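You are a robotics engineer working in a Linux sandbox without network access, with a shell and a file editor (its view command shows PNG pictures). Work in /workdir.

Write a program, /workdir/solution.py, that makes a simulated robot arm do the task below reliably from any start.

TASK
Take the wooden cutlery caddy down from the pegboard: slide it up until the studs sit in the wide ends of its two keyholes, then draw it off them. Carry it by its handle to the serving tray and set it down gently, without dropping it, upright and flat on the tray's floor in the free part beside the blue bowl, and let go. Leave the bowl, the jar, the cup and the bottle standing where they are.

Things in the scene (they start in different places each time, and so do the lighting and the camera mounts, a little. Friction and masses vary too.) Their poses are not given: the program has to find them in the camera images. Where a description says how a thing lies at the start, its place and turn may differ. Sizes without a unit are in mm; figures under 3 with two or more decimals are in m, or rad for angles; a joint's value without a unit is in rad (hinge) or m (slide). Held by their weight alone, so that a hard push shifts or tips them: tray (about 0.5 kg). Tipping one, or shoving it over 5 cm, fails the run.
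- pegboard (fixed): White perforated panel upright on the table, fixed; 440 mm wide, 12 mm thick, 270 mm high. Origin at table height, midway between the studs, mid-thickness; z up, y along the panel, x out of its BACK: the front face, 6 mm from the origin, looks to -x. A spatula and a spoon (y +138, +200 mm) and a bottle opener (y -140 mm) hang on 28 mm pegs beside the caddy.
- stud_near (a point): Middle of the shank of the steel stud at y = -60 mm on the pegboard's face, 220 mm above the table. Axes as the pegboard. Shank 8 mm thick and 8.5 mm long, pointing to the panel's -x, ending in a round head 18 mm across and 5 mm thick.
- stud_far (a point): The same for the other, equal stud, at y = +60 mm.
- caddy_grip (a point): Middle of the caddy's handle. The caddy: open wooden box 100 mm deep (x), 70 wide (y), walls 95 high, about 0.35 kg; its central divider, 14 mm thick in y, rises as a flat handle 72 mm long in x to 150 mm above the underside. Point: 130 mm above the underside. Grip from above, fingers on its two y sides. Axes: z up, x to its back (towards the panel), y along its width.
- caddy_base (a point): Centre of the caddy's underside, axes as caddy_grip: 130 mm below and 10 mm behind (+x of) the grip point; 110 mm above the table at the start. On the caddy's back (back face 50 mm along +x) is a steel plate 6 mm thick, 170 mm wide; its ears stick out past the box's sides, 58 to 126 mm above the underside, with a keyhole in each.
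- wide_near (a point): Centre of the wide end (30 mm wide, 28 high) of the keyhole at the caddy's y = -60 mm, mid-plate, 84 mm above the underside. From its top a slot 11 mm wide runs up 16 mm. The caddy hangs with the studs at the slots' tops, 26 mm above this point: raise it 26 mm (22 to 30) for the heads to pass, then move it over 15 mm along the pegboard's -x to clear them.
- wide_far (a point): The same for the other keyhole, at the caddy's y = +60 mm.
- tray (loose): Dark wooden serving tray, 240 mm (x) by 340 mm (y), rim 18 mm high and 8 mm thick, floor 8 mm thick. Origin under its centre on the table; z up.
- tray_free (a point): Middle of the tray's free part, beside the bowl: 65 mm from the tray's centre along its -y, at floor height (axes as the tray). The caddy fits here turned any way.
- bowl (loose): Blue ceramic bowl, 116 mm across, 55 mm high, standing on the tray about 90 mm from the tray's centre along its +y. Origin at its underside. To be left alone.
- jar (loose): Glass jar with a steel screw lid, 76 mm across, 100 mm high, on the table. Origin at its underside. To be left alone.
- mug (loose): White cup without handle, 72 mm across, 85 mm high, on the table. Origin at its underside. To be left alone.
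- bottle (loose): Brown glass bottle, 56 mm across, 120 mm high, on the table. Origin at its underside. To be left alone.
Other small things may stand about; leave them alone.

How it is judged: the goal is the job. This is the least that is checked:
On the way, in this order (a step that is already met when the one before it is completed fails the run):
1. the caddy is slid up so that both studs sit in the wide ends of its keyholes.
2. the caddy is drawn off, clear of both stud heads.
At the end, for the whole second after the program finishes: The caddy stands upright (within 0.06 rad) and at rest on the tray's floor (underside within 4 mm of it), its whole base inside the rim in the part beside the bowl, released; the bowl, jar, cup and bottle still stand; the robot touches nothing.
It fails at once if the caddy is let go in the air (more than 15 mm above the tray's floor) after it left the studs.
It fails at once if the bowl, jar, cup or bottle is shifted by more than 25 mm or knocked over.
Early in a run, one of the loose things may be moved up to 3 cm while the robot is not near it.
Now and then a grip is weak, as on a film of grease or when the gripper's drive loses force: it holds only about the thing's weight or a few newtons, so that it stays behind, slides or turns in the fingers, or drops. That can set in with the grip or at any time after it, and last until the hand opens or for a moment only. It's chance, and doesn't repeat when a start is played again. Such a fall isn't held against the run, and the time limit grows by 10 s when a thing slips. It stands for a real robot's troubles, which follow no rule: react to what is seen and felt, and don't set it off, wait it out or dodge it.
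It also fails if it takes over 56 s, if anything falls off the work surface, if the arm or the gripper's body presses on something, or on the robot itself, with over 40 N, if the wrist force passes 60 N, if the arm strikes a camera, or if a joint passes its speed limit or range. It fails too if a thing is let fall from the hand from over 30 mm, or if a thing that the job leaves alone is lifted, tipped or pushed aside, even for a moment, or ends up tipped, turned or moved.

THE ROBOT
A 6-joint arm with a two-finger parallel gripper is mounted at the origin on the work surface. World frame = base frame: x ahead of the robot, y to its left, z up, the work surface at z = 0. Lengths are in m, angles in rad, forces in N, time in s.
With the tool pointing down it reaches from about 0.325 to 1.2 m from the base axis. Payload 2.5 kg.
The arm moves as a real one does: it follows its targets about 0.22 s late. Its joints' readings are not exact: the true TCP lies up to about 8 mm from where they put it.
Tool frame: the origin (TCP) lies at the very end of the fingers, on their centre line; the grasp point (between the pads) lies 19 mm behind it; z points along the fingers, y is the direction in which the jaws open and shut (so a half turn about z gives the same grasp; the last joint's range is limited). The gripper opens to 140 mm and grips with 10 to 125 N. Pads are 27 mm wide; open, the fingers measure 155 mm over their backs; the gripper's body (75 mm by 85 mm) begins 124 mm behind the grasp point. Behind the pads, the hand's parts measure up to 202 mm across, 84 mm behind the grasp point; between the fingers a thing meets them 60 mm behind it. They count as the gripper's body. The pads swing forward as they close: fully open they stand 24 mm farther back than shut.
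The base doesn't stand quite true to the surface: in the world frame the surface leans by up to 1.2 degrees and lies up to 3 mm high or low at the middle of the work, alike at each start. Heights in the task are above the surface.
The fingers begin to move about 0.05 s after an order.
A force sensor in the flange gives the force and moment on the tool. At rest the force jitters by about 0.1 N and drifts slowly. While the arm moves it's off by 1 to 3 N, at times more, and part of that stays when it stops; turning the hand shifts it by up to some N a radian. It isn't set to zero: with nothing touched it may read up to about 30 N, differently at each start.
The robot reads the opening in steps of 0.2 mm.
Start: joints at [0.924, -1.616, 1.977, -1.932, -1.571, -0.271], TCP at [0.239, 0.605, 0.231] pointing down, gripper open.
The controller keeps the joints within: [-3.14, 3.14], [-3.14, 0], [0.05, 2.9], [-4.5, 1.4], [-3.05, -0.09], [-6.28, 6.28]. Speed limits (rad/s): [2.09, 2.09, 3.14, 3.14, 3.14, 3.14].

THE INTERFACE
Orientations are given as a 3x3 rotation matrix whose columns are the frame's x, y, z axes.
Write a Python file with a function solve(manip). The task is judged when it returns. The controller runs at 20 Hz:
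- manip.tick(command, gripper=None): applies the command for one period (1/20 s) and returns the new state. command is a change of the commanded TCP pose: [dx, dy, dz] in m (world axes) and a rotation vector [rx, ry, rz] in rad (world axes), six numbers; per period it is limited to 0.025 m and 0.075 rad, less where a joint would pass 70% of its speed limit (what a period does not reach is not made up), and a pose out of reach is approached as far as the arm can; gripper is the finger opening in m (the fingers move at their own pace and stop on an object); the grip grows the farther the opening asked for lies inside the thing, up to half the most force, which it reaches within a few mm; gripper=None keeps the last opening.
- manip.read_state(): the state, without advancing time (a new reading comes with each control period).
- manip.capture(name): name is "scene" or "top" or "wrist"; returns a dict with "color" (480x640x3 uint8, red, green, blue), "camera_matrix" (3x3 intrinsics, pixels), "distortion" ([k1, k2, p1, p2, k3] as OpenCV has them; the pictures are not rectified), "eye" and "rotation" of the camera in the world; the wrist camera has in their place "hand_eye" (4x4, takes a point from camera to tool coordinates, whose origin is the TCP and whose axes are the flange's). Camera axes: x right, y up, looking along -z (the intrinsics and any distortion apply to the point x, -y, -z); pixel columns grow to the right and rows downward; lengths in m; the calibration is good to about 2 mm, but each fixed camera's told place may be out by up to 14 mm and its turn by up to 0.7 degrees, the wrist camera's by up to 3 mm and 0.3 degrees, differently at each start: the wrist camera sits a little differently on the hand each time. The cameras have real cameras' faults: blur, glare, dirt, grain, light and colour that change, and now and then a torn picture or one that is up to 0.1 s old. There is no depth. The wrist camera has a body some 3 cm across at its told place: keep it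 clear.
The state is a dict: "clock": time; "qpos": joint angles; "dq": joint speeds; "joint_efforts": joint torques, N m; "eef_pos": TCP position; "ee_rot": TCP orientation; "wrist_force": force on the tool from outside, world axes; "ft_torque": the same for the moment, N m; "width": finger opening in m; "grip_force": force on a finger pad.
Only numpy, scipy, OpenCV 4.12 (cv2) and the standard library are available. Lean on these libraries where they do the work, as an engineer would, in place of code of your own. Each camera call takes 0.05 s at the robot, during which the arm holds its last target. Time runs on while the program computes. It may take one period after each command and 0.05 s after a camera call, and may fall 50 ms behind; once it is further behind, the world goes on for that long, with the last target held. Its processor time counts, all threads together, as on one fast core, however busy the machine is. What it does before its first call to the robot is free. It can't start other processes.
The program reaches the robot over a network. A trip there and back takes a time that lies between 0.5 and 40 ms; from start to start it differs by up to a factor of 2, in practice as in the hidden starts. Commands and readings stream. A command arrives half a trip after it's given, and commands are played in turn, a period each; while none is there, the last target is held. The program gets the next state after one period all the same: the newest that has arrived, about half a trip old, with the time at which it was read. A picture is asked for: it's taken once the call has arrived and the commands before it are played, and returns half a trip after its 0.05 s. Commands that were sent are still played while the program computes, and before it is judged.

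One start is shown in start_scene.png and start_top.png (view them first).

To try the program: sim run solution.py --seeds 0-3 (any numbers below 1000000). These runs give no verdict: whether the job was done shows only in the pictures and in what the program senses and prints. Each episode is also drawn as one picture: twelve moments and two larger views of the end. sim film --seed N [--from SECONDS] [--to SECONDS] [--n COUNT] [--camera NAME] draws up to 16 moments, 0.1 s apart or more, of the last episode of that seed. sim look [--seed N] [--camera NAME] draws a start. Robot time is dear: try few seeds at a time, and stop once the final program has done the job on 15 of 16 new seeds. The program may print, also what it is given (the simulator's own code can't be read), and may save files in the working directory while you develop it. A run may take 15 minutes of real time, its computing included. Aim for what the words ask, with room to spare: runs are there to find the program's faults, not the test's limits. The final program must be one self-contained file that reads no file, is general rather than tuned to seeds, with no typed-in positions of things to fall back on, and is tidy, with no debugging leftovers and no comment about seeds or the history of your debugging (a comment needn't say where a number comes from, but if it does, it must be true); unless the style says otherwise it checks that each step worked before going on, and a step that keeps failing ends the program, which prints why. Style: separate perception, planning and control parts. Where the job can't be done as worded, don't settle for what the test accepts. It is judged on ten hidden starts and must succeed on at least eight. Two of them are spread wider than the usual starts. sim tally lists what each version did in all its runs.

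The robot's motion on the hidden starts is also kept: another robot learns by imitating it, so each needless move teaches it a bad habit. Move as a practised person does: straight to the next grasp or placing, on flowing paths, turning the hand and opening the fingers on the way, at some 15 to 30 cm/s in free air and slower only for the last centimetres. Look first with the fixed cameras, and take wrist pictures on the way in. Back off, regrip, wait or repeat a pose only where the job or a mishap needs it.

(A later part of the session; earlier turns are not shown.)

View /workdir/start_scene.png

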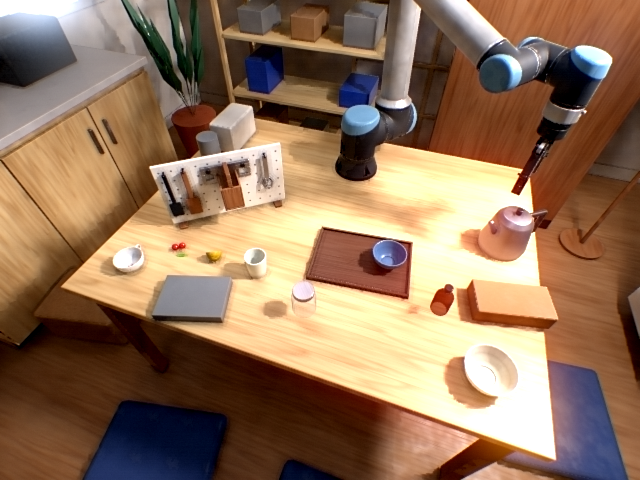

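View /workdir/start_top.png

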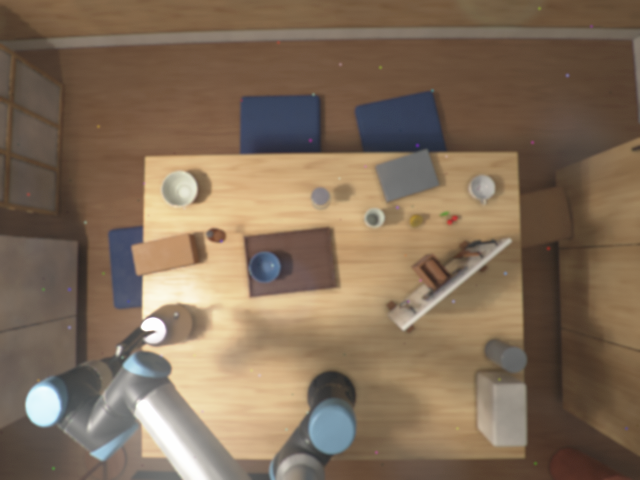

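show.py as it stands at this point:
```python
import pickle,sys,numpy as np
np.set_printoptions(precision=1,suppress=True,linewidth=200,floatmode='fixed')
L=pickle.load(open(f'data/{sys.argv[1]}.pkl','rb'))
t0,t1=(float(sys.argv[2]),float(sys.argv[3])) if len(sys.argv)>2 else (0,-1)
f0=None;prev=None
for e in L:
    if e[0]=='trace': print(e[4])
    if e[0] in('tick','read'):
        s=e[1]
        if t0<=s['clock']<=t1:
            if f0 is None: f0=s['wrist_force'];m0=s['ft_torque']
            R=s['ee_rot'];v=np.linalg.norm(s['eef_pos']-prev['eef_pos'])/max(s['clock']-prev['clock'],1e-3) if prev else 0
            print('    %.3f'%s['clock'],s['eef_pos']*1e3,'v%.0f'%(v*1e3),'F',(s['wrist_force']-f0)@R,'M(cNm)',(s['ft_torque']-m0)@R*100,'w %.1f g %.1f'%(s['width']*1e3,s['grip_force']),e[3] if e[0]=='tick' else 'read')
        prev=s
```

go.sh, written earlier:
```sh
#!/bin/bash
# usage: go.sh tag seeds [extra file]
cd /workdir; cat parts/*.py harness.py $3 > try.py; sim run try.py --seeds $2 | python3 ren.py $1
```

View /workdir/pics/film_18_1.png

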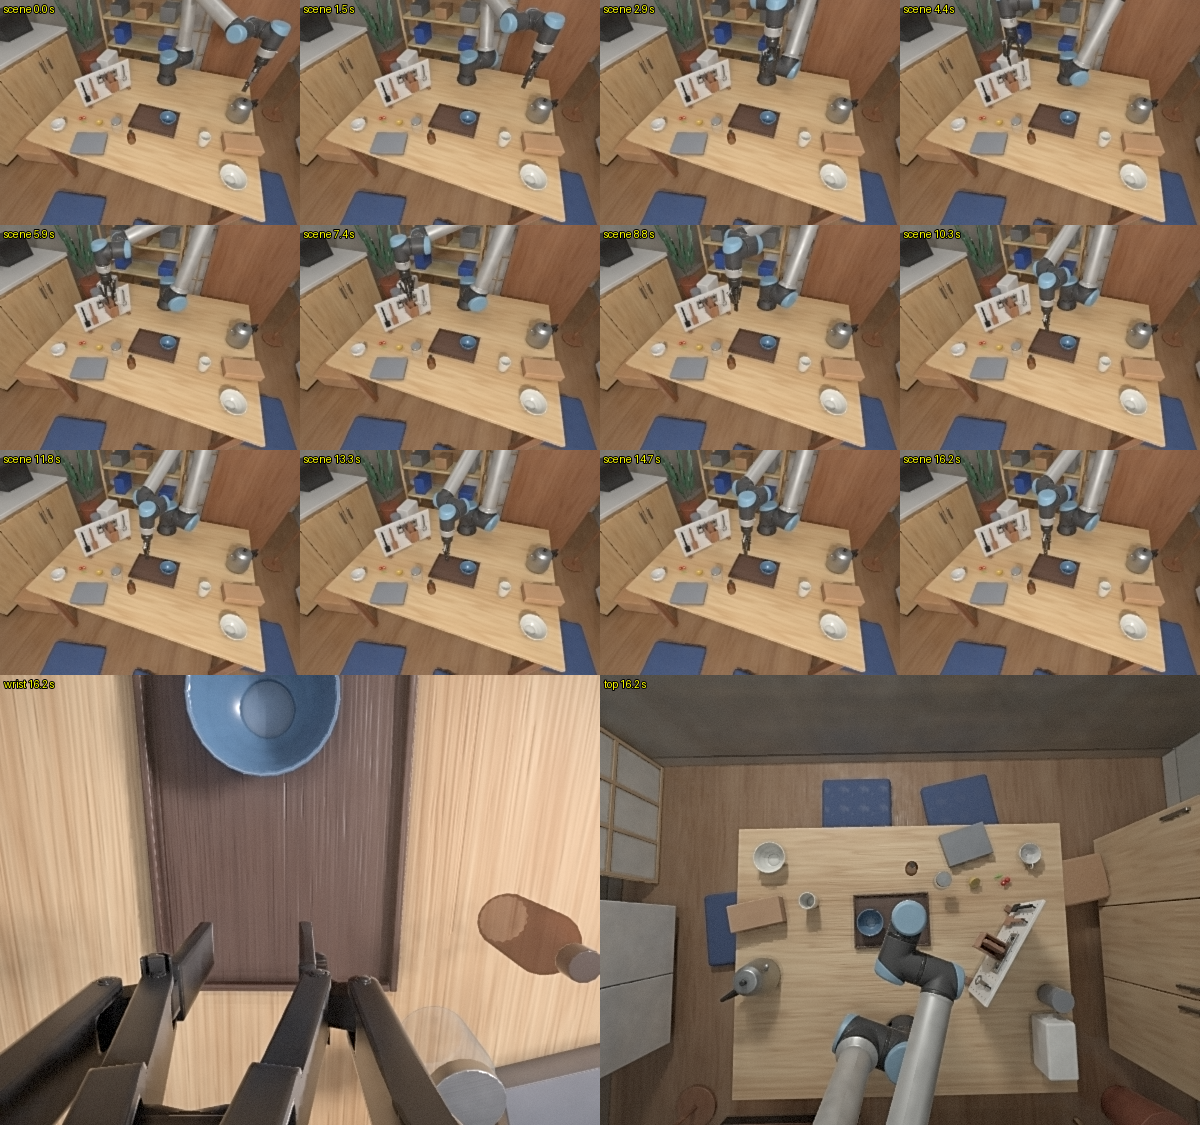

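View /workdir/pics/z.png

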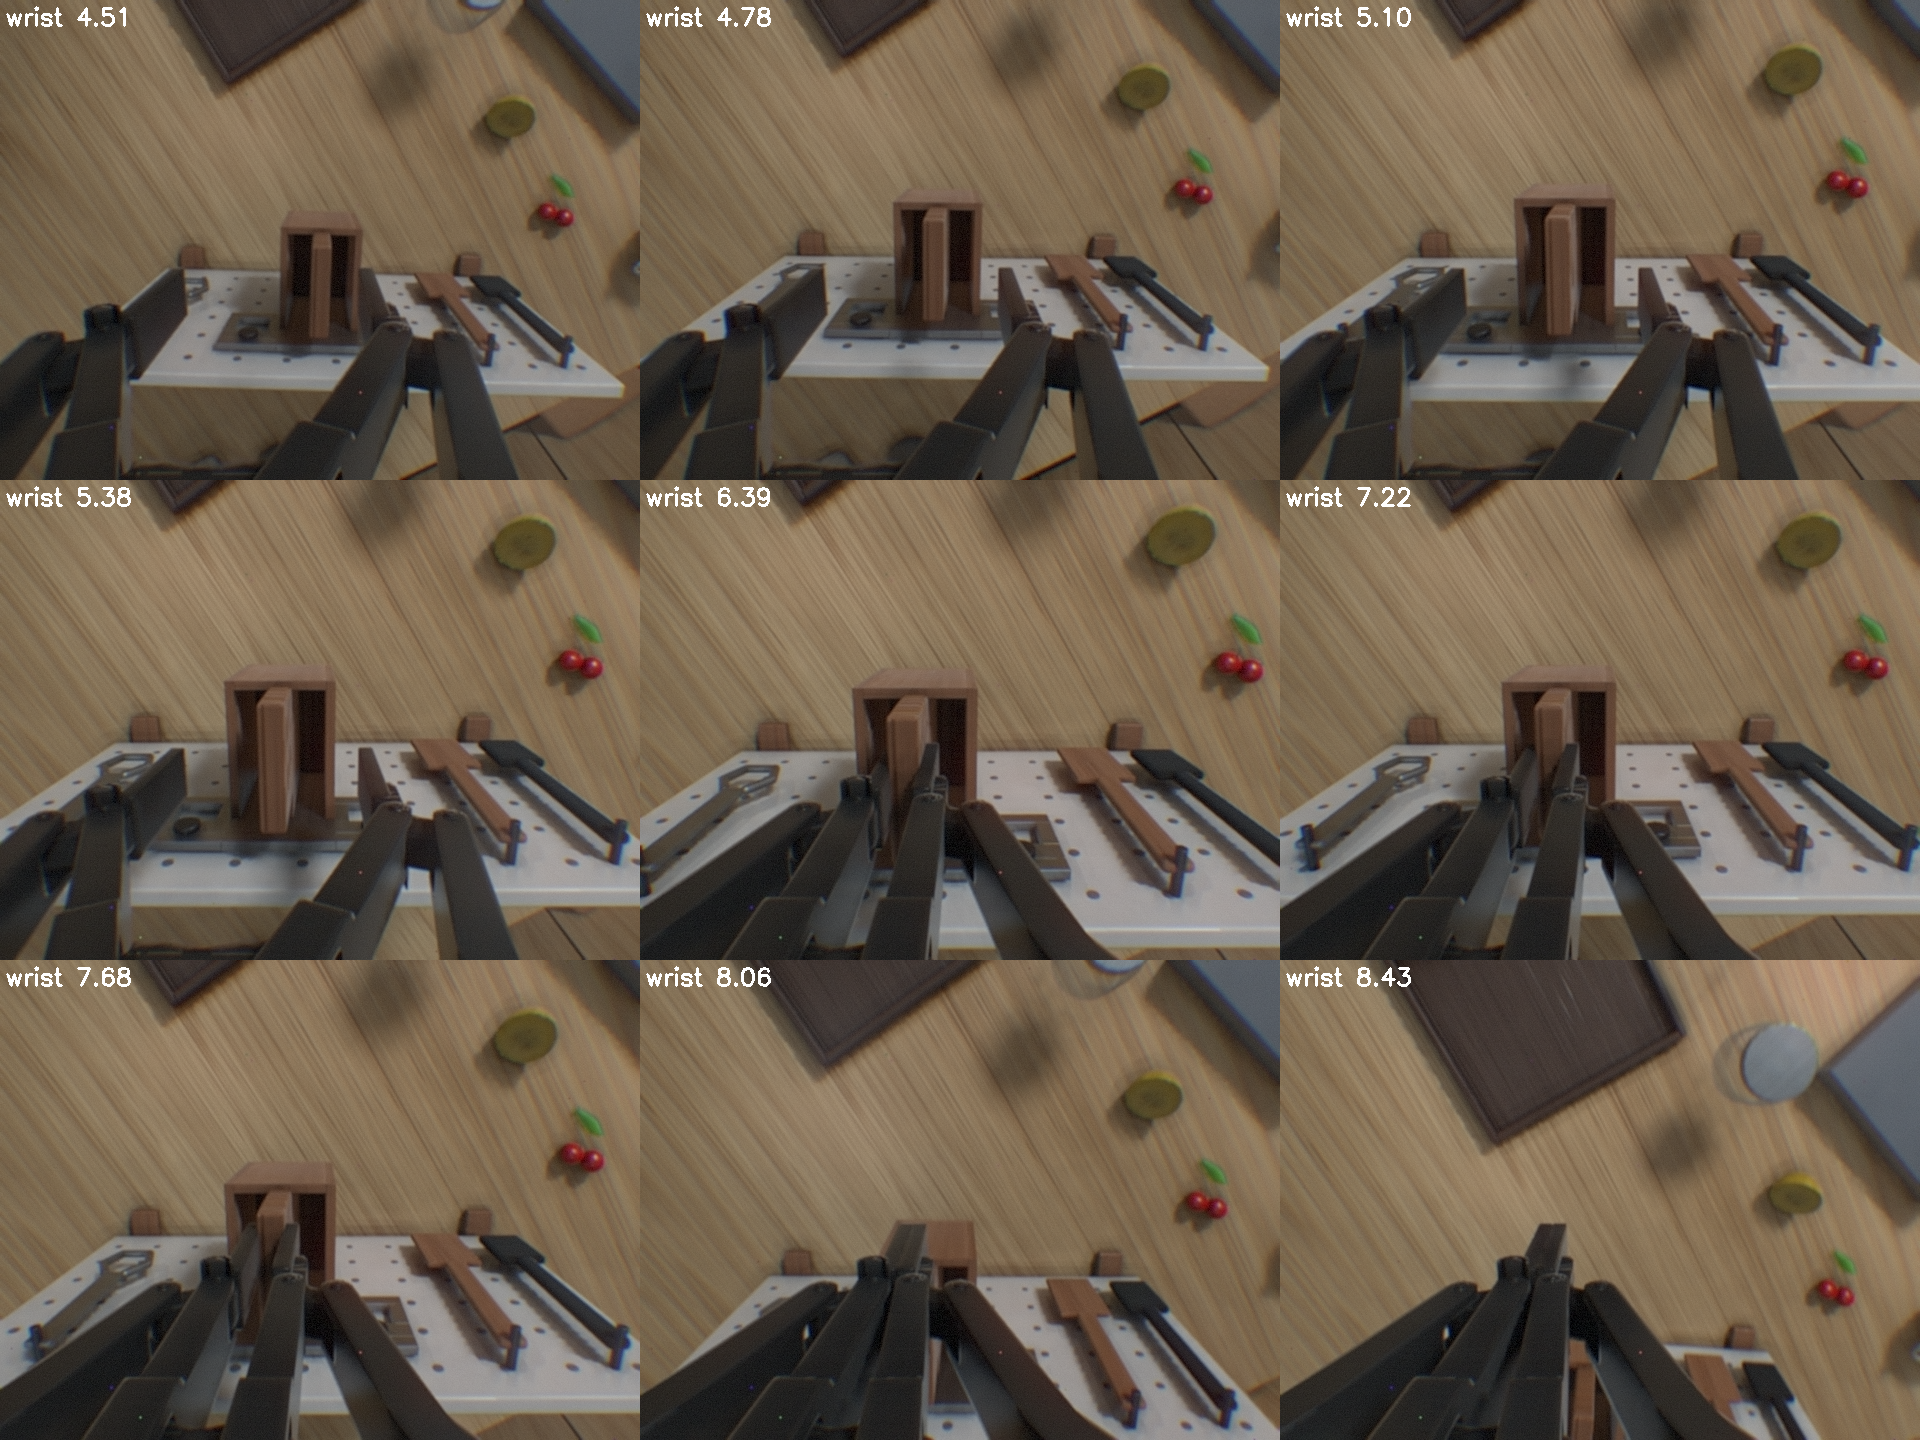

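```bash
cd /workdir; ./go.sh b 1-3; for s in 1 2 3; do python3 show.py b_$s; done; python3 show.py b_1 6 12.5 | grep '^ '
```

```text
seed 1: ran (13.27 s, 0.21 s of it while the program computed)
  peaks (forces smoothed over 0.04 s; joint_speed as a share of its limit): {'wrist_N': 33.05, 'joint_speed': 0.34}
  printed:
    /workdir/data/s_73251365.pkl
seed 2: ran (15.02 s, 0.26 s of it while the program computed)
  peaks (forces smoothed over 0.04 s; joint_speed as a share of its limit): {'wrist_N': 17.65, 'joint_speed': 0.29}
  printed:
    /workdir/data/s_84012798.pkl
seed 3: ran (14.76 s, 0.19 s of it while the program computed)
  peaks (forces smoothed over 0.04 s; joint_speed as a share of its limit): {'wrist_N': 15.0, 'joint_speed': 0.31}
  printed:
    /workdir/data/s_85861766.pkl
seed 1 drawn, picture: /workdir/pics/film_21_1.png
seed 2 drawn, picture: /workdir/pics/film_21_2.png
seed 3 drawn, picture: /workdir/pics/film_21_3.png
3 run
0.00 pads [-1.4 -2.0 -0.3 | 0.00 -0.00 -0.04] 0.970 34
0.00 survey 0.938 1.000 [362.5 -387.5 0.0 | 0.00 0.00 -120.00] [512.5 50.0 0.0 | 0.00 0.00 0.00]
3.07 tray [513.5 39.8 -1.6 | -0.27 0.13 0.78] 0.805 127
4.18 board [372.1 -404.1 8.0 | 0.38 -1.47 -121.98] 0.742 159
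4.51 board [371.4 -403.4 9.1 | 0.20 -1.61 -122.04] 0.761 204
4.78 board [371.5 -403.6 8.8 | 0.30 -1.46 -122.00] 0.721 235
5.10 board [371.3 -403.3 9.1 | 0.25 -1.41 -122.00] 0.698 218
5.37 board [371.2 -403.3 9.4 | 0.23 -1.41 -122.03] 0.649 200
5.92 close 
6.34 held (-0.3 -0.5 0.2 | -0.30 0.10 -0.02) 0.703 88
6.34 lift 
7.16 held (-0.5 -0.7 -0.1 | -0.39 0.22 -0.02) 0.701 88
7.16 carry 
7.68 held (-0.7 -0.7 0.1 | -0.39 0.34 -0.02) 0.729 88
7.68 tray [498.4 36.9 -1.7 | -0.27 0.13 1.22] 0.761 22
8.05 held (-0.7 -0.7 0.1 | -0.40 0.34 -0.08) 0.705 87
8.05 tray [499.0 35.6 -1.6 | -0.32 0.10 1.12] 0.867 45
8.43 held (-1.1 -0.7 -0.2 | -0.41 0.55 0.01) 0.743 87
8.43 tray [513.3 37.8 -8.3 | -0.36 0.13 1.27] 0.876 68
8.79 held (-1.2 -0.3 0.9 | -0.22 0.52 -0.09) 0.866 87
8.79 tray [513.4 34.0 -10.2 | -0.48 0.13 1.07] 0.878 65
9.17 held (-1.2 -0.1 1.8 | -0.19 0.44 -0.20) 0.851 87
9.17 tray [513.4 36.3 -10.9 | -0.64 0.12 1.12] 0.870 83
9.53 held (-1.0 -0.1 1.9 | -0.21 0.35 -0.18) 0.815 87
9.53 tray [513.8 42.7 -9.9 | -0.57 0.13 0.85] 0.938 80
9.90 held (-1.0 -0.2 1.9 | -0.26 0.30 -0.18) 0.835 87
9.90 tray [513.9 36.4 -7.9 | -0.72 0.13 0.83] 0.928 67
10.05 touch [515.8 -21.0 109.5 | -179.74 1.42 90.88]
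10.20 contact [515.2 -21.0 121.7 | -179.68 1.41 91.15]
10.68 held (-0.7 -0.8 1.2 | -0.60 0.13 -0.15) 0.811 88
11.89 final (0.4 0.5 14.4 | 0.22 0.20 0.42) 0.805 130
0.00 pads [-2.6 0.7 1.1 | -0.00 -0.00 0.02] 0.976 34
0.00 survey 0.809 0.990 [487.5 -350.0 0.0 | 0.00 0.00 -145.00] [562.5 175.0 0.0 | 0.00 0.00 -15.00]
3.19 tray [560.6 159.2 4.4 | -0.09 0.04 -10.74] 0.848 101
4.38 board [486.8 -363.3 8.0 | 0.93 -1.16 -146.84] 0.641 188
4.70 board [486.4 -362.7 6.5 | 1.15 -1.11 -146.77] 0.688 216
4.98 board [486.3 -362.8 6.1 | 1.11 -1.08 -146.79] 0.722 235
5.31 board [486.2 -362.0 7.6 | 1.01 -1.03 -146.77] 0.662 222
5.59 board [486.3 -362.1 7.3 | 1.06 -1.03 -146.72] 0.646 210
6.14 close 
6.57 held (-0.4 -0.1 1.4 | -0.02 0.23 -0.04) 0.661 86
6.57 lift 
7.40 held (-0.5 0.0 1.2 | 0.03 0.26 -0.09) 0.684 86
7.40 carry 
7.97 held (0.1 -0.2 1.1 | -0.06 -0.08 -0.16) 0.654 87
7.97 tray [559.8 154.9 4.4 | -0.09 0.05 -9.98] 0.800 18
8.36 held (-0.9 0.1 1.2 | 0.04 0.48 -0.05) 0.661 86
8.36 tray [560.5 156.8 4.3 | -0.09 0.04 -10.13] 0.810 31
8.73 held (-0.9 -0.0 1.3 | 0.02 0.48 -0.16) 0.710 86
8.73 tray [559.3 156.7 3.8 | -0.08 0.03 -9.98] 0.731 48
9.12 held (-0.6 -0.1 1.2 | -0.03 0.33 -0.11) 0.654 86
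9.12 tray [557.5 160.0 4.0 | -0.17 0.03 -9.75] 0.822 69
9.49 held (-1.3 -0.5 1.9 | -0.27 0.59 -0.04) 0.796 86
9.49 tray [559.0 161.0 2.4 | -0.16 -0.00 -10.07] 0.845 68
9.88 held (-1.3 -0.4 2.4 | -0.14 0.55 -0.17) 0.866 86
9.88 tray [558.2 163.9 0.5 | -0.29 -0.05 -9.97] 0.893 81
10.25 held (-1.1 -0.3 2.0 | -0.06 0.46 -0.17) 0.907 86
10.25 tray [558.9 164.1 -0.0 | -0.46 -0.01 -10.39] 0.914 85
10.63 held (-1.1 -0.3 2.2 | -0.11 0.45 -0.21) 0.911 86
10.63 tray [559.0 166.0 -1.2 | -0.68 -0.01 -10.43] 0.947 70
11.01 held (-1.1 -0.3 2.2 | -0.09 0.43 -0.19) 0.902 86
11.01 tray [558.5 164.2 0.6 | -0.68 -0.01 -10.41] 0.930 65
11.01 touch [548.4 108.0 118.1 | 179.99 1.71 79.63]
12.01 contact [547.8 104.9 120.6 | -179.97 1.71 80.07]
12.49 held (-1.3 -0.1 2.3 | -0.04 0.47 -0.21) 0.883 86
13.72 final (2.9 -0.2 1.6 | -0.04 0.95 0.28) 0.880 131
0.00 pads [-0.4 0.1 -1.0 | 0.00 -0.00 -0.03] 0.976 34
0.00 survey 0.904 1.000 [375.0 -425.0 0.0 | 0.00 0.00 -130.00] [575.0 150.0 0.0 | 0.00 0.00 0.00]
3.26 tray [574.7 140.4 3.5 | -0.03 -0.03 0.05] 0.900 82
4.42 board [378.3 -422.9 7.5 | 0.95 -1.40 -132.43] 0.723 180
4.75 board [377.4 -422.9 8.2 | 0.66 -1.52 -132.70] 0.724 231
5.02 board [377.4 -421.6 9.0 | 0.59 -1.40 -132.61] 0.710 234
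5.28 board [377.1 -421.4 9.3 | 0.52 -1.37 -132.63] 0.696 220
5.60 board [376.9 -421.3 9.7 | 0.44 -1.39 -132.65] 0.655 200
6.15 close 
6.58 held (-0.7 -0.4 1.3 | -0.15 0.16 -0.02) 0.593 87
6.58 lift 
7.39 held (-0.7 -0.4 1.3 | -0.22 0.18 -0.00) 0.603 87
7.39 carry 
7.96 held (-0.8 -0.4 1.4 | -0.18 0.24 -0.07) 0.584 87
7.96 tray [574.7 140.4 3.5 | -0.03 -0.03 0.05] 0.000 0
8.32 held (-0.7 -0.4 1.5 | -0.22 0.16 0.06) 0.618 87
8.32 tray [574.7 140.4 3.5 | -0.03 -0.03 0.05] 0.000 0
8.70 held (-0.6 -0.4 1.7 | -0.20 0.07 -0.00) 0.629 87
8.70 tray [573.8 139.9 3.5 | -0.03 -0.03 0.71] 0.774 30
9.07 held (-0.7 -0.3 1.7 | -0.19 0.12 -0.05) 0.599 87
9.07 tray [572.4 140.8 -3.9 | -0.04 -0.06 0.53] 0.848 58
9.43 held (-1.5 -0.5 1.7 | -0.27 0.53 -0.15) 0.812 87
9.43 tray [574.7 141.9 1.3 | -0.15 -0.04 0.27] 0.906 58
9.81 held (-1.5 -0.3 2.3 | -0.23 0.46 -0.16) 0.818 87
9.81 tray [574.6 145.5 0.1 | -0.37 -0.04 0.46] 0.914 77
10.18 held (-1.4 -0.4 2.5 | -0.27 0.38 -0.19) 0.811 87
10.18 tray [574.6 146.6 -0.4 | -0.59 -0.05 0.21] 0.933 83
10.54 held (-1.3 -0.4 2.2 | -0.25 0.38 -0.20) 0.814 87
10.54 tray [574.5 146.7 -0.2 | -0.88 -0.04 0.20] 0.927 68
10.91 held (-1.3 -0.3 2.1 | -0.22 0.37 -0.19) 0.802 87
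10.91 tray [574.6 149.7 0.1 | -0.86 -0.04 0.23] 0.937 64
10.91 touch [576.0 89.1 118.2 | -179.58 1.53 90.23]
11.76 contact [576.2 84.1 120.2 | -179.56 1.53 90.49]
12.23 held (-1.7 -0.1 2.2 | -0.16 0.52 -0.22) 0.803 87
13.45 final (4.9 -0.3 1.2 | 0.11 0.69 0.08) 0.832 130
    6.017 [ 409.5 -340.3  227.7] v6 F [0.0 0.0 0.0] M(cNm) [0.0 0.0 0.0] w 29.0 g 0.0 0.0
    6.067 [ 409.5 -340.3  227.5] v4 F [-0.1  0.3 -0.2] M(cNm) [-1.2 -0.3 -0.3] w 16.9 g 0.0 0.0
    6.117 [ 409.7 -340.4  227.6] v4 F [ 1.7 -0.1 -4.1] M(cNm) [14.9 56.4  6.2] w 12.3 g 61.3 0.0
    6.167 [ 409.7 -340.4  227.6] v1 F [ 1.5 -0.8 -5.0] M(cNm) [33.6 60.1  7.5] w 12.3 g 61.4 0.0
    6.217 [ 409.7 -340.4  227.6] v0 F [ 1.9 -1.2 -5.6] M(cNm) [44.6 67.0  7.9] w 12.3 g 61.5 0.0
    6.267 [ 409.7 -340.4  227.6] v0 F [ 2.0 -1.6 -6.0] M(cNm) [52.6 69.8  9.4] w 12.3 g 61.6 0.0
    6.342 [ 409.7 -340.5  227.5] v0 F [ 2.1 -1.9 -6.3] M(cNm) [58.1 71.3  7.4] w 12.3 g 61.6 read
    6.392 [ 409.7 -340.4  227.5] v0 F [ 2.0 -1.8 -6.5] M(cNm) [62.1 71.2  8.7] w 12.3 g 61.6 None
    6.442 [ 409.7 -340.5  227.6] v1 F [ 1.8 -1.2 -5.1] M(cNm) [44.1 58.9  7.7] w 12.3 g 61.5 None
    6.492 [ 409.7 -340.4  227.7] v2 F [-0.0  1.2  0.2] M(cNm) [-37.6   6.6   4.4] w 12.3 g 61.0 None
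    6.542 [ 409.5 -340.3  228.0] v8 F [-1.6  0.2  5.2] M(cNm) [ -9.0 -52.1   7.1] w 12.3 g 60.7 None
    6.592 [ 409.3 -340.0  228.8] v18 F [-2.1  0.4  5.7] M(cNm) [  0.6 -65.4   6.7] w 12.3 g 60.7 None
    6.642 [ 409.3 -340.0  230.4] v32 F [-1.9  0.4  5.2] M(cNm) [ -1.1 -56.2   6.7] w 12.3 g 60.7 None
    6.692 [ 409.3 -339.9  232.5] v41 F [-1.7  0.2  4.5] M(cNm) [ -0.4 -34.1   4.0] w 12.3 g 60.7 None
    6.742 [ 409.4 -339.8  234.9] v48 F [-1.5  0.7  4.7] M(cNm) [ -1.6 -26.5   5.2] w 12.3 g 60.7 None
    6.792 [ 409.5 -339.7  237.5] v52 F [-0.9  0.4  5.5] M(cNm) [ -1.3 -27.3   5.0] w 12.3 g 60.7 None
    6.842 [ 409.5 -339.7  240.2] v55 F [-0.5 -0.0  5.8] M(cNm) [ -0.7 -24.2   4.7] w 12.3 g 60.7 None
    6.892 [ 409.6 -339.6  243.0] v55 F [-1.2  0.6  5.0] M(cNm) [ -0.7 -20.3   4.3] w 12.3 g 60.7 None
    6.942 [ 409.7 -339.5  245.6] v52 F [-0.1  0.3  4.1] M(cNm) [ -2.7 -10.8   3.7] w 12.3 g 60.7 None
    6.992 [ 409.8 -339.4  247.7] v43 F [0.3 0.7 4.2] M(cNm) [-2.6 11.5  1.6] w 12.3 g 60.8 None
    7.042 [ 409.8 -339.4  249.3] v32 F [0.2 0.7 4.6] M(cNm) [-1.9  8.8  1.1] w 12.3 g 60.8 None
    7.092 [ 409.8 -339.3  250.4] v22 F [-0.1  0.5  4.5] M(cNm) [-1.9  8.6  1.0] w 12.3 g 60.8 None
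    7.158 [ 409.8 -339.2  251.4] v15 F [0.0 0.1 4.9] M(cNm) [-1.8  8.2  0.4] w 12.3 g 60.8 read
    7.208 [ 409.8 -339.2  251.8] v9 F [-0.5  0.3  4.7] M(cNm) [-2.4  8.4  0.5] w 12.3 g 60.8 None
    7.258 [ 409.8 -339.2  252.1] v6 F [-0.5  0.3  4.7] M(cNm) [-1.5  5.4  0.4] w 12.3 g 60.8 None
    7.308 [ 410.0 -339.0  252.3] v6 F [-0.6  0.2  4.3] M(cNm) [-2.1  1.5  0.2] w 12.3 g 60.8 None
    7.358 [ 410.3 -338.3  252.4] v14 F [-1.3  0.1  4.3] M(cNm) [-1.1 -3.1  0.4] w 12.3 g 60.8 None
    7.408 [ 411.0 -337.2  252.5] v28 F [-1.5  0.4  4.3] M(cNm) [-2.4 -7.6  0.2] w 12.3 g 60.8 None
    7.458 [ 412.3 -335.1  252.6] v48 F [-1.2  0.5  4.2] M(cNm) [ -0.8 -10.0   0.2] w 12.3 g 60.8 None
    7.508 [ 414.2 -332.2  252.9] v70 F [-1.9  0.5  4.2] M(cNm) [ -2.2 -12.2   0.2] w 12.3 g 60.8 None
    7.558 [ 416.7 -328.2  253.4] v95 F [-1.7  0.5  5.0] M(cNm) [ -1.7 -11.9   1.8] w 12.3 g 60.8 None
    7.633 [ 421.9 -320.0  255.3] v133 F [-0.8  0.4  5.0] M(cNm) [-1.2  2.3  1.7] w 12.3 g 60.8 read
    7.683 [ 425.9 -313.8  257.2] v152 F [-0.1  1.1  3.8] M(cNm) [-3.1 30.5  1.0] w 12.3 g 60.8 None
    7.733 [ 429.5 -308.2  259.1] v138 F [-1.3  0.4  4.1] M(cNm) [-3.3 -3.9  1.1] w 12.3 g 60.8 None
    7.783 [ 433.1 -302.2  261.4] v147 F [-1.7  0.8  4.4] M(cNm) [-4.1  1.0  1.4] w 12.3 g 60.8 None
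    7.833 [ 437.0 -295.7  264.1] v160 F [-0.7 -0.4  3.9] M(cNm) [-8.0 -1.6  0.8] w 12.3 g 60.8 None
    7.883 [ 440.9 -288.5  266.8] v173 F [-0.8  0.8  4.8] M(cNm) [-9.4 -6.3  1.0] w 12.3 g 60.8 None
    7.933 [ 444.9 -280.4  269.5] v189 F [-1.5  1.3  3.7] M(cNm) [-11.0  -8.0   1.2] w 12.3 g 60.8 None
    8.000 [ 450.5 -267.0  272.7] v222 F [-1.3  0.4  4.0] M(cNm) [-14.8 -19.0   1.3] w 12.3 g 60.8 read
    8.050 [ 454.8 -255.6  274.9] v248 F [ 2.0 -1.0  4.9] M(cNm) [ 0.3 43.8  0.6] w 12.3 g 60.8 None
    8.100 [ 458.6 -245.0  276.6] v227 F [-1.8  0.3  3.8] M(cNm) [-10.3 -21.1   0.5] w 12.3 g 60.8 None
    8.150 [ 462.4 -233.4  278.0] v247 F [-1.2  1.8  4.2] M(cNm) [-10.5  -4.4   0.7] w 12.3 g 60.8 None
    8.200 [ 466.3 -220.7  279.3] v266 F [1.1 0.2 5.1] M(cNm) [-7.0  3.1  0.3] w 12.3 g 60.8 None
    8.250 [ 470.1 -207.6  280.2] v273 F [-0.3 -0.3  4.4] M(cNm) [-6.3  6.8 -0.7] w 12.3 g 60.8 None
    8.300 [ 473.7 -194.3  280.9] v277 F [ 0.8 -0.3  3.5] M(cNm) [-5.1  7.9  1.0] w 12.3 g 60.8 None
    8.375 [ 479.4 -173.3  281.7] v290 F [0.8 1.1 2.7] M(cNm) [-6.3 16.8 -0.9] w 12.3 g 60.8 read
    8.425 [ 482.8 -159.5  282.0] v285 F [2.7 0.9 4.0] M(cNm) [ 2.4 57.3 -0.9] w 12.3 g 60.8 None
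    8.475 [ 485.6 -147.6  282.1] v243 F [0.5 1.6 5.4] M(cNm) [-3.0 -6.6  0.5] w 12.3 g 60.8 None
    8.525 [ 488.5 -135.6  282.1] v246 F [0.6 0.8 4.8] M(cNm) [-4.2  6.0 -0.3] w 12.3 g 60.8 None
    8.575 [ 491.4 -123.6  281.7] v249 F [1.6 1.8 4.9] M(cNm) [-2.5 12.6 -1.2] w 12.3 g 60.8 None
    8.625 [ 494.2 -111.7  281.0] v243 F [2.4 1.5 4.1] M(cNm) [-2.5 16.0 -2.4] w 12.3 g 60.8 None
    8.675 [ 496.8 -100.4  280.0] v234 F [1.2 1.2 5.2] M(cNm) [-3.4 15.9 -1.9] w 12.3 g 60.8 None
    8.742 [500.3 -85.7 278.0] v228 F [1.0 2.2 4.7] M(cNm) [-8.1 10.1 -2.2] w 12.3 g 60.8 read
    8.792 [502.7 -75.3 276.3] v217 F [3.1 2.4 4.9] M(cNm) [-6.2 44.1 -3.4] w 12.3 g 60.8 None
    8.842 [504.6 -66.4 274.5] v185 F [0.7 2.6 3.7] M(cNm) [-2.0  6.0 -2.4] w 12.3 g 60.8 None
    8.892 [506.6 -58.1 272.4] v176 F [1.2 1.8 4.6] M(cNm) [-5.1 13.4 -3.5] w 12.3 g 60.8 None
    8.942 [508.5 -50.2 269.8] v171 F [2.3 1.5 4.7] M(cNm) [-5.1 18.2 -3.4] w 12.3 g 60.8 None
    8.992 [510.1 -43.1 266.6] v158 F [2.3 2.5 4.2] M(cNm) [-6.4 21.3 -3.8] w 12.3 g 60.8 None
    9.042 [511.5 -37.0 262.9] v146 F [2.6 3.1 4.6] M(cNm) [-7.1 23.2 -4.5] w 12.3 g 60.8 None
    9.117 [513.2 -29.9 256.1] v133 F [2.8 2.8 3.3] M(cNm) [-13.3  22.8  -4.7] w 12.3 g 60.8 read
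    9.167 [513.8 -26.5 250.9] v124 F [2.9 2.9 5.2] M(cNm) [-8.4 20.3 -5.3] w 12.3 g 60.8 None
    9.217 [514.3 -24.1 246.2] v107 F [3.0 3.1 2.7] M(cNm) [-2.8 17.6 -5.7] w 12.3 g 60.8 None
    9.267 [514.8 -22.6 240.5] v118 F [3.2 3.2 3.4] M(cNm) [-9.2 10.8 -6.9] w 12.3 g 60.8 None
    9.317 [515.2 -21.6 233.3] v145 F [2.9 3.4 3.4] M(cNm) [-7.9 10.1 -6.6] w 12.3 g 60.8 None
    9.367 [515.5 -21.1 224.9] v168 F [1.9 3.3 3.6] M(cNm) [-7.2  6.7 -6.6] w 12.3 g 60.8 None
    9.417 [515.6 -20.8 215.9] v181 F [3.0 3.1 4.3] M(cNm) [-6.2  5.5 -6.7] w 12.3 g 60.8 None
    9.483 [515.8 -20.7 203.0] v193 F [2.8 3.5 4.1] M(cNm) [-13.2   2.2  -6.2] w 12.3 g 60.8 read
    9.533 [515.7 -20.7 193.3] v195 F [2.7 2.8 6.1] M(cNm) [-9.0  3.5 -7.4] w 12.3 g 60.8 None
    9.583 [515.6 -20.7 184.8] v170 F [3.6 2.7 3.4] M(cNm) [-0.2  4.8 -7.0] w 12.3 g 60.8 None
    9.633 [515.7 -20.7 176.8] v160 F [2.3 2.9 4.4] M(cNm) [-7.8  2.7 -7.2] w 12.3 g 60.8 None
    9.683 [515.7 -20.8 168.8] v159 F [2.2 3.9 4.4] M(cNm) [-7.0  3.5 -6.1] w 12.3 g 60.8 None
    9.733 [515.6 -20.8 161.3] v150 F [2.4 3.8 4.4] M(cNm) [-6.2  3.7 -6.9] w 12.3 g 60.8 None
    9.783 [515.5 -20.8 154.4] v138 F [1.8 3.4 4.2] M(cNm) [-6.1  2.7 -7.1] w 12.3 g 60.8 None
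    9.850 [515.5 -20.9 146.0] v126 F [2.3 3.4 4.1] M(cNm) [-8.7  1.7 -6.4] w 12.3 g 60.8 read
    9.900 [515.4 -20.9 140.4] v113 F [2.5 3.2 5.4] M(cNm) [-6.9  2.7 -6.9] w 12.3 g 60.8 None
    9.950 [515.3 -20.9 135.9] v91 F [2.4 3.3 5.2] M(cNm) [-3.1  3.0 -6.7] w 12.3 g 60.8 None
    10.000 [515.3 -20.9 131.9] v79 F [2.8 3.9 4.9] M(cNm) [-6.2  2.4 -7.0] w 12.3 g 60.8 None
    10.050 [515.2 -20.9 128.4] v69 F [2.8 4.3 3.9] M(cNm) [-6.0  4.0 -6.1] w 12.3 g 60.8 None
    10.100 [515.2 -20.9 125.7] v55 F [2.6 3.8 4.8] M(cNm) [-4.9  2.7 -7.1] w 12.3 g 60.8 None
    10.150 [515.1 -20.9 123.4] v46 F [2.5 3.8 4.0] M(cNm) [-5.5  3.8 -6.0] w 12.3 g 60.8 None
    10.200 [515.2 -21.0 121.7] v33 F [ -2.5  -2.5 -18.8] M(cNm) [ 188.8 -136.0  -10.3] w 12.3 g 63.8 None
    10.250 [516.1 -21.4 121.5] v22 F [  2.3  -1.7 -24.8] M(cNm) [188.4  42.9 -10.7] w 12.3 g 64.2 None
    10.300 [516.8 -21.6 121.4] v14 F [  4.5  -4.2 -33.8] M(cNm) [299.2 140.5 -10.8] w 12.3 g 65.2 None
    10.350 [516.9 -21.6 121.5] v3 F [  2.8  -2.8 -23.8] M(cNm) [218.1  66.4 -10.8] w 12.3 g 64.1 None
    10.400 [516.7 -21.5 121.6] v5 F [  1.7   3.6 -12.1] M(cNm) [  1.1  15.2 -11.3] w 12.3 g 62.7 None
    10.450 [516.5 -21.4 121.7] v5 F [ 2.4  5.5 -7.4] M(cNm) [-67.1  25.3  -3.0] w 12.3 g 62.1 None
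    10.500 [516.4 -21.3 121.7] v4 F [ 2.5  5.9 -4.5] M(cNm) [-87.5  26.1   0.9] w 12.3 g 61.8 None
    10.550 [516.2 -21.2 121.8] v4 F [ 2.5  5.6 -2.9] M(cNm) [-74.8  21.8  -0.2] w 12.3 g 61.6 None
    10.600 [516.0 -21.2 121.8] v3 F [ 2.4  5.6 -2.0] M(cNm) [-68.5  16.6  -0.9] w 12.3 g 61.5 None
    10.675 [515.9 -21.1 121.8] v2 F [ 2.4  5.0 -1.0] M(cNm) [-62.4  15.8  -0.8] w 12.3 g 61.4 read
    10.725 [515.8 -21.1 121.8] v1 F [ 2.3  5.0 -0.5] M(cNm) [-60.7  14.5  -1.1] w 12.3 g 61.4 0.05
    10.775 [515.6 -21.1 121.7] v4 F [2.5 3.4 0.3] M(cNm) [-1.7 -4.9 -5.7] w 18.2 g 0.0 0.05
    10.825 [515.6 -21.1 121.7] v1 F [2.6 3.5 0.1] M(cNm) [-4.8 -4.5 -5.9] w 30.6 g 0.0 0.05
    10.875 [515.5 -21.1 121.7] v1 F [2.6 3.7 0.0] M(cNm) [-5.1 -4.6 -6.2] w 43.1 g 0.0 0.05
    10.925 [515.5 -21.1 121.7] v1 F [ 2.4  3.8 -0.1] M(cNm) [-4.1 -4.8 -6.5] w 49.8 g 0.0 None
    10.975 [515.5 -21.1 121.8] v1 F [ 2.5  3.9 -0.3] M(cNm) [-5.2 -4.8 -6.3] w 50.0 g 0.0 None
    11.025 [515.5 -21.1 122.0] v4 F [2.6 3.9 0.3] M(cNm) [-4.4 -4.5 -5.8] w 50.0 g 0.0 None
    11.075 [515.4 -21.1 122.6] v13 F [2.6 3.5 0.3] M(cNm) [-5.7 -3.6 -6.2] w 50.0 g 0.0 None
    11.125 [515.4 -21.0 123.9] v27 F [2.5 3.8 1.2] M(cNm) [-4.3 -5.5 -6.1] w 50.0 g 0.0 None
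    11.175 [515.4 -21.0 126.3] v47 F [2.4 3.3 0.6] M(cNm) [-4.7 -4.0 -6.5] w 50.0 g 0.0 None
    11.225 [515.4 -21.0 129.7] v69 F [2.5 3.2 1.1] M(cNm) [-4.1 -5.3 -6.6] w 50.0 g 0.0 None
    11.275 [515.4 -21.0 134.5] v95 F [2.9 3.5 1.1] M(cNm) [-4.9 -5.7 -6.9] w 50.0 g 0.0 None
    11.325 [515.5 -21.1 140.5] v120 F [3.5 3.3 1.1] M(cNm) [-3.8 -4.3 -7.2] w 50.0 g 0.0 None
    11.375 [515.6 -21.1 147.7] v145 F [2.9 4.0 0.4] M(cNm) [-4.7 -4.9 -6.3] w 50.0 g 0.0 None
    11.425 [515.8 -21.2 155.6] v159 F [2.4 3.6 1.3] M(cNm) [-4.8 -5.8 -6.2] w 50.0 g 0.0 None
    11.475 [515.9 -21.2 163.8] v163 F [1.9 4.0 0.9] M(cNm) [-5.2 -5.4 -5.5] w 50.0 g 0.0 None
    11.525 [516.0 -21.2 171.6] v156 F [1.7 3.6 0.4] M(cNm) [-5.0 -5.8 -6.2] w 50.0 g 0.0 None
    11.575 [516.1 -21.3 178.7] v143 F [ 2.3  3.3 -0.1] M(cNm) [-4.4 -5.3 -6.8] w 50.0 g 0.0 None
    11.625 [516.1 -21.3 184.8] v123 F [ 1.9  3.3 -0.2] M(cNm) [-4.3 -6.0 -6.4] w 50.0 g 0.0 None
    11.675 [516.0 -21.2 189.8] v99 F [ 1.9  3.2 -0.0] M(cNm) [-3.9 -6.0 -7.2] w 50.0 g 0.0 None
    11.725 [516.0 -21.2 193.6] v76 F [ 2.0  3.3 -0.5] M(cNm) [-4.3 -5.6 -6.1] w 50.0 g 0.0 None
    11.775 [515.9 -21.2 196.3] v54 F [2.6 3.4 0.1] M(cNm) [-4.5 -6.1 -6.8] w 50.0 g 0.0 None
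    11.825 [515.8 -21.2 198.1] v37 F [ 2.3  3.4 -0.2] M(cNm) [-3.9 -5.6 -7.0] w 50.0 g 0.0 None
    11.892 [515.7 -21.1 199.7] v24 F [ 2.5  3.7 -0.1] M(cNm) [-4.2 -5.2 -5.8] w 50.0 g 0.0 read
```

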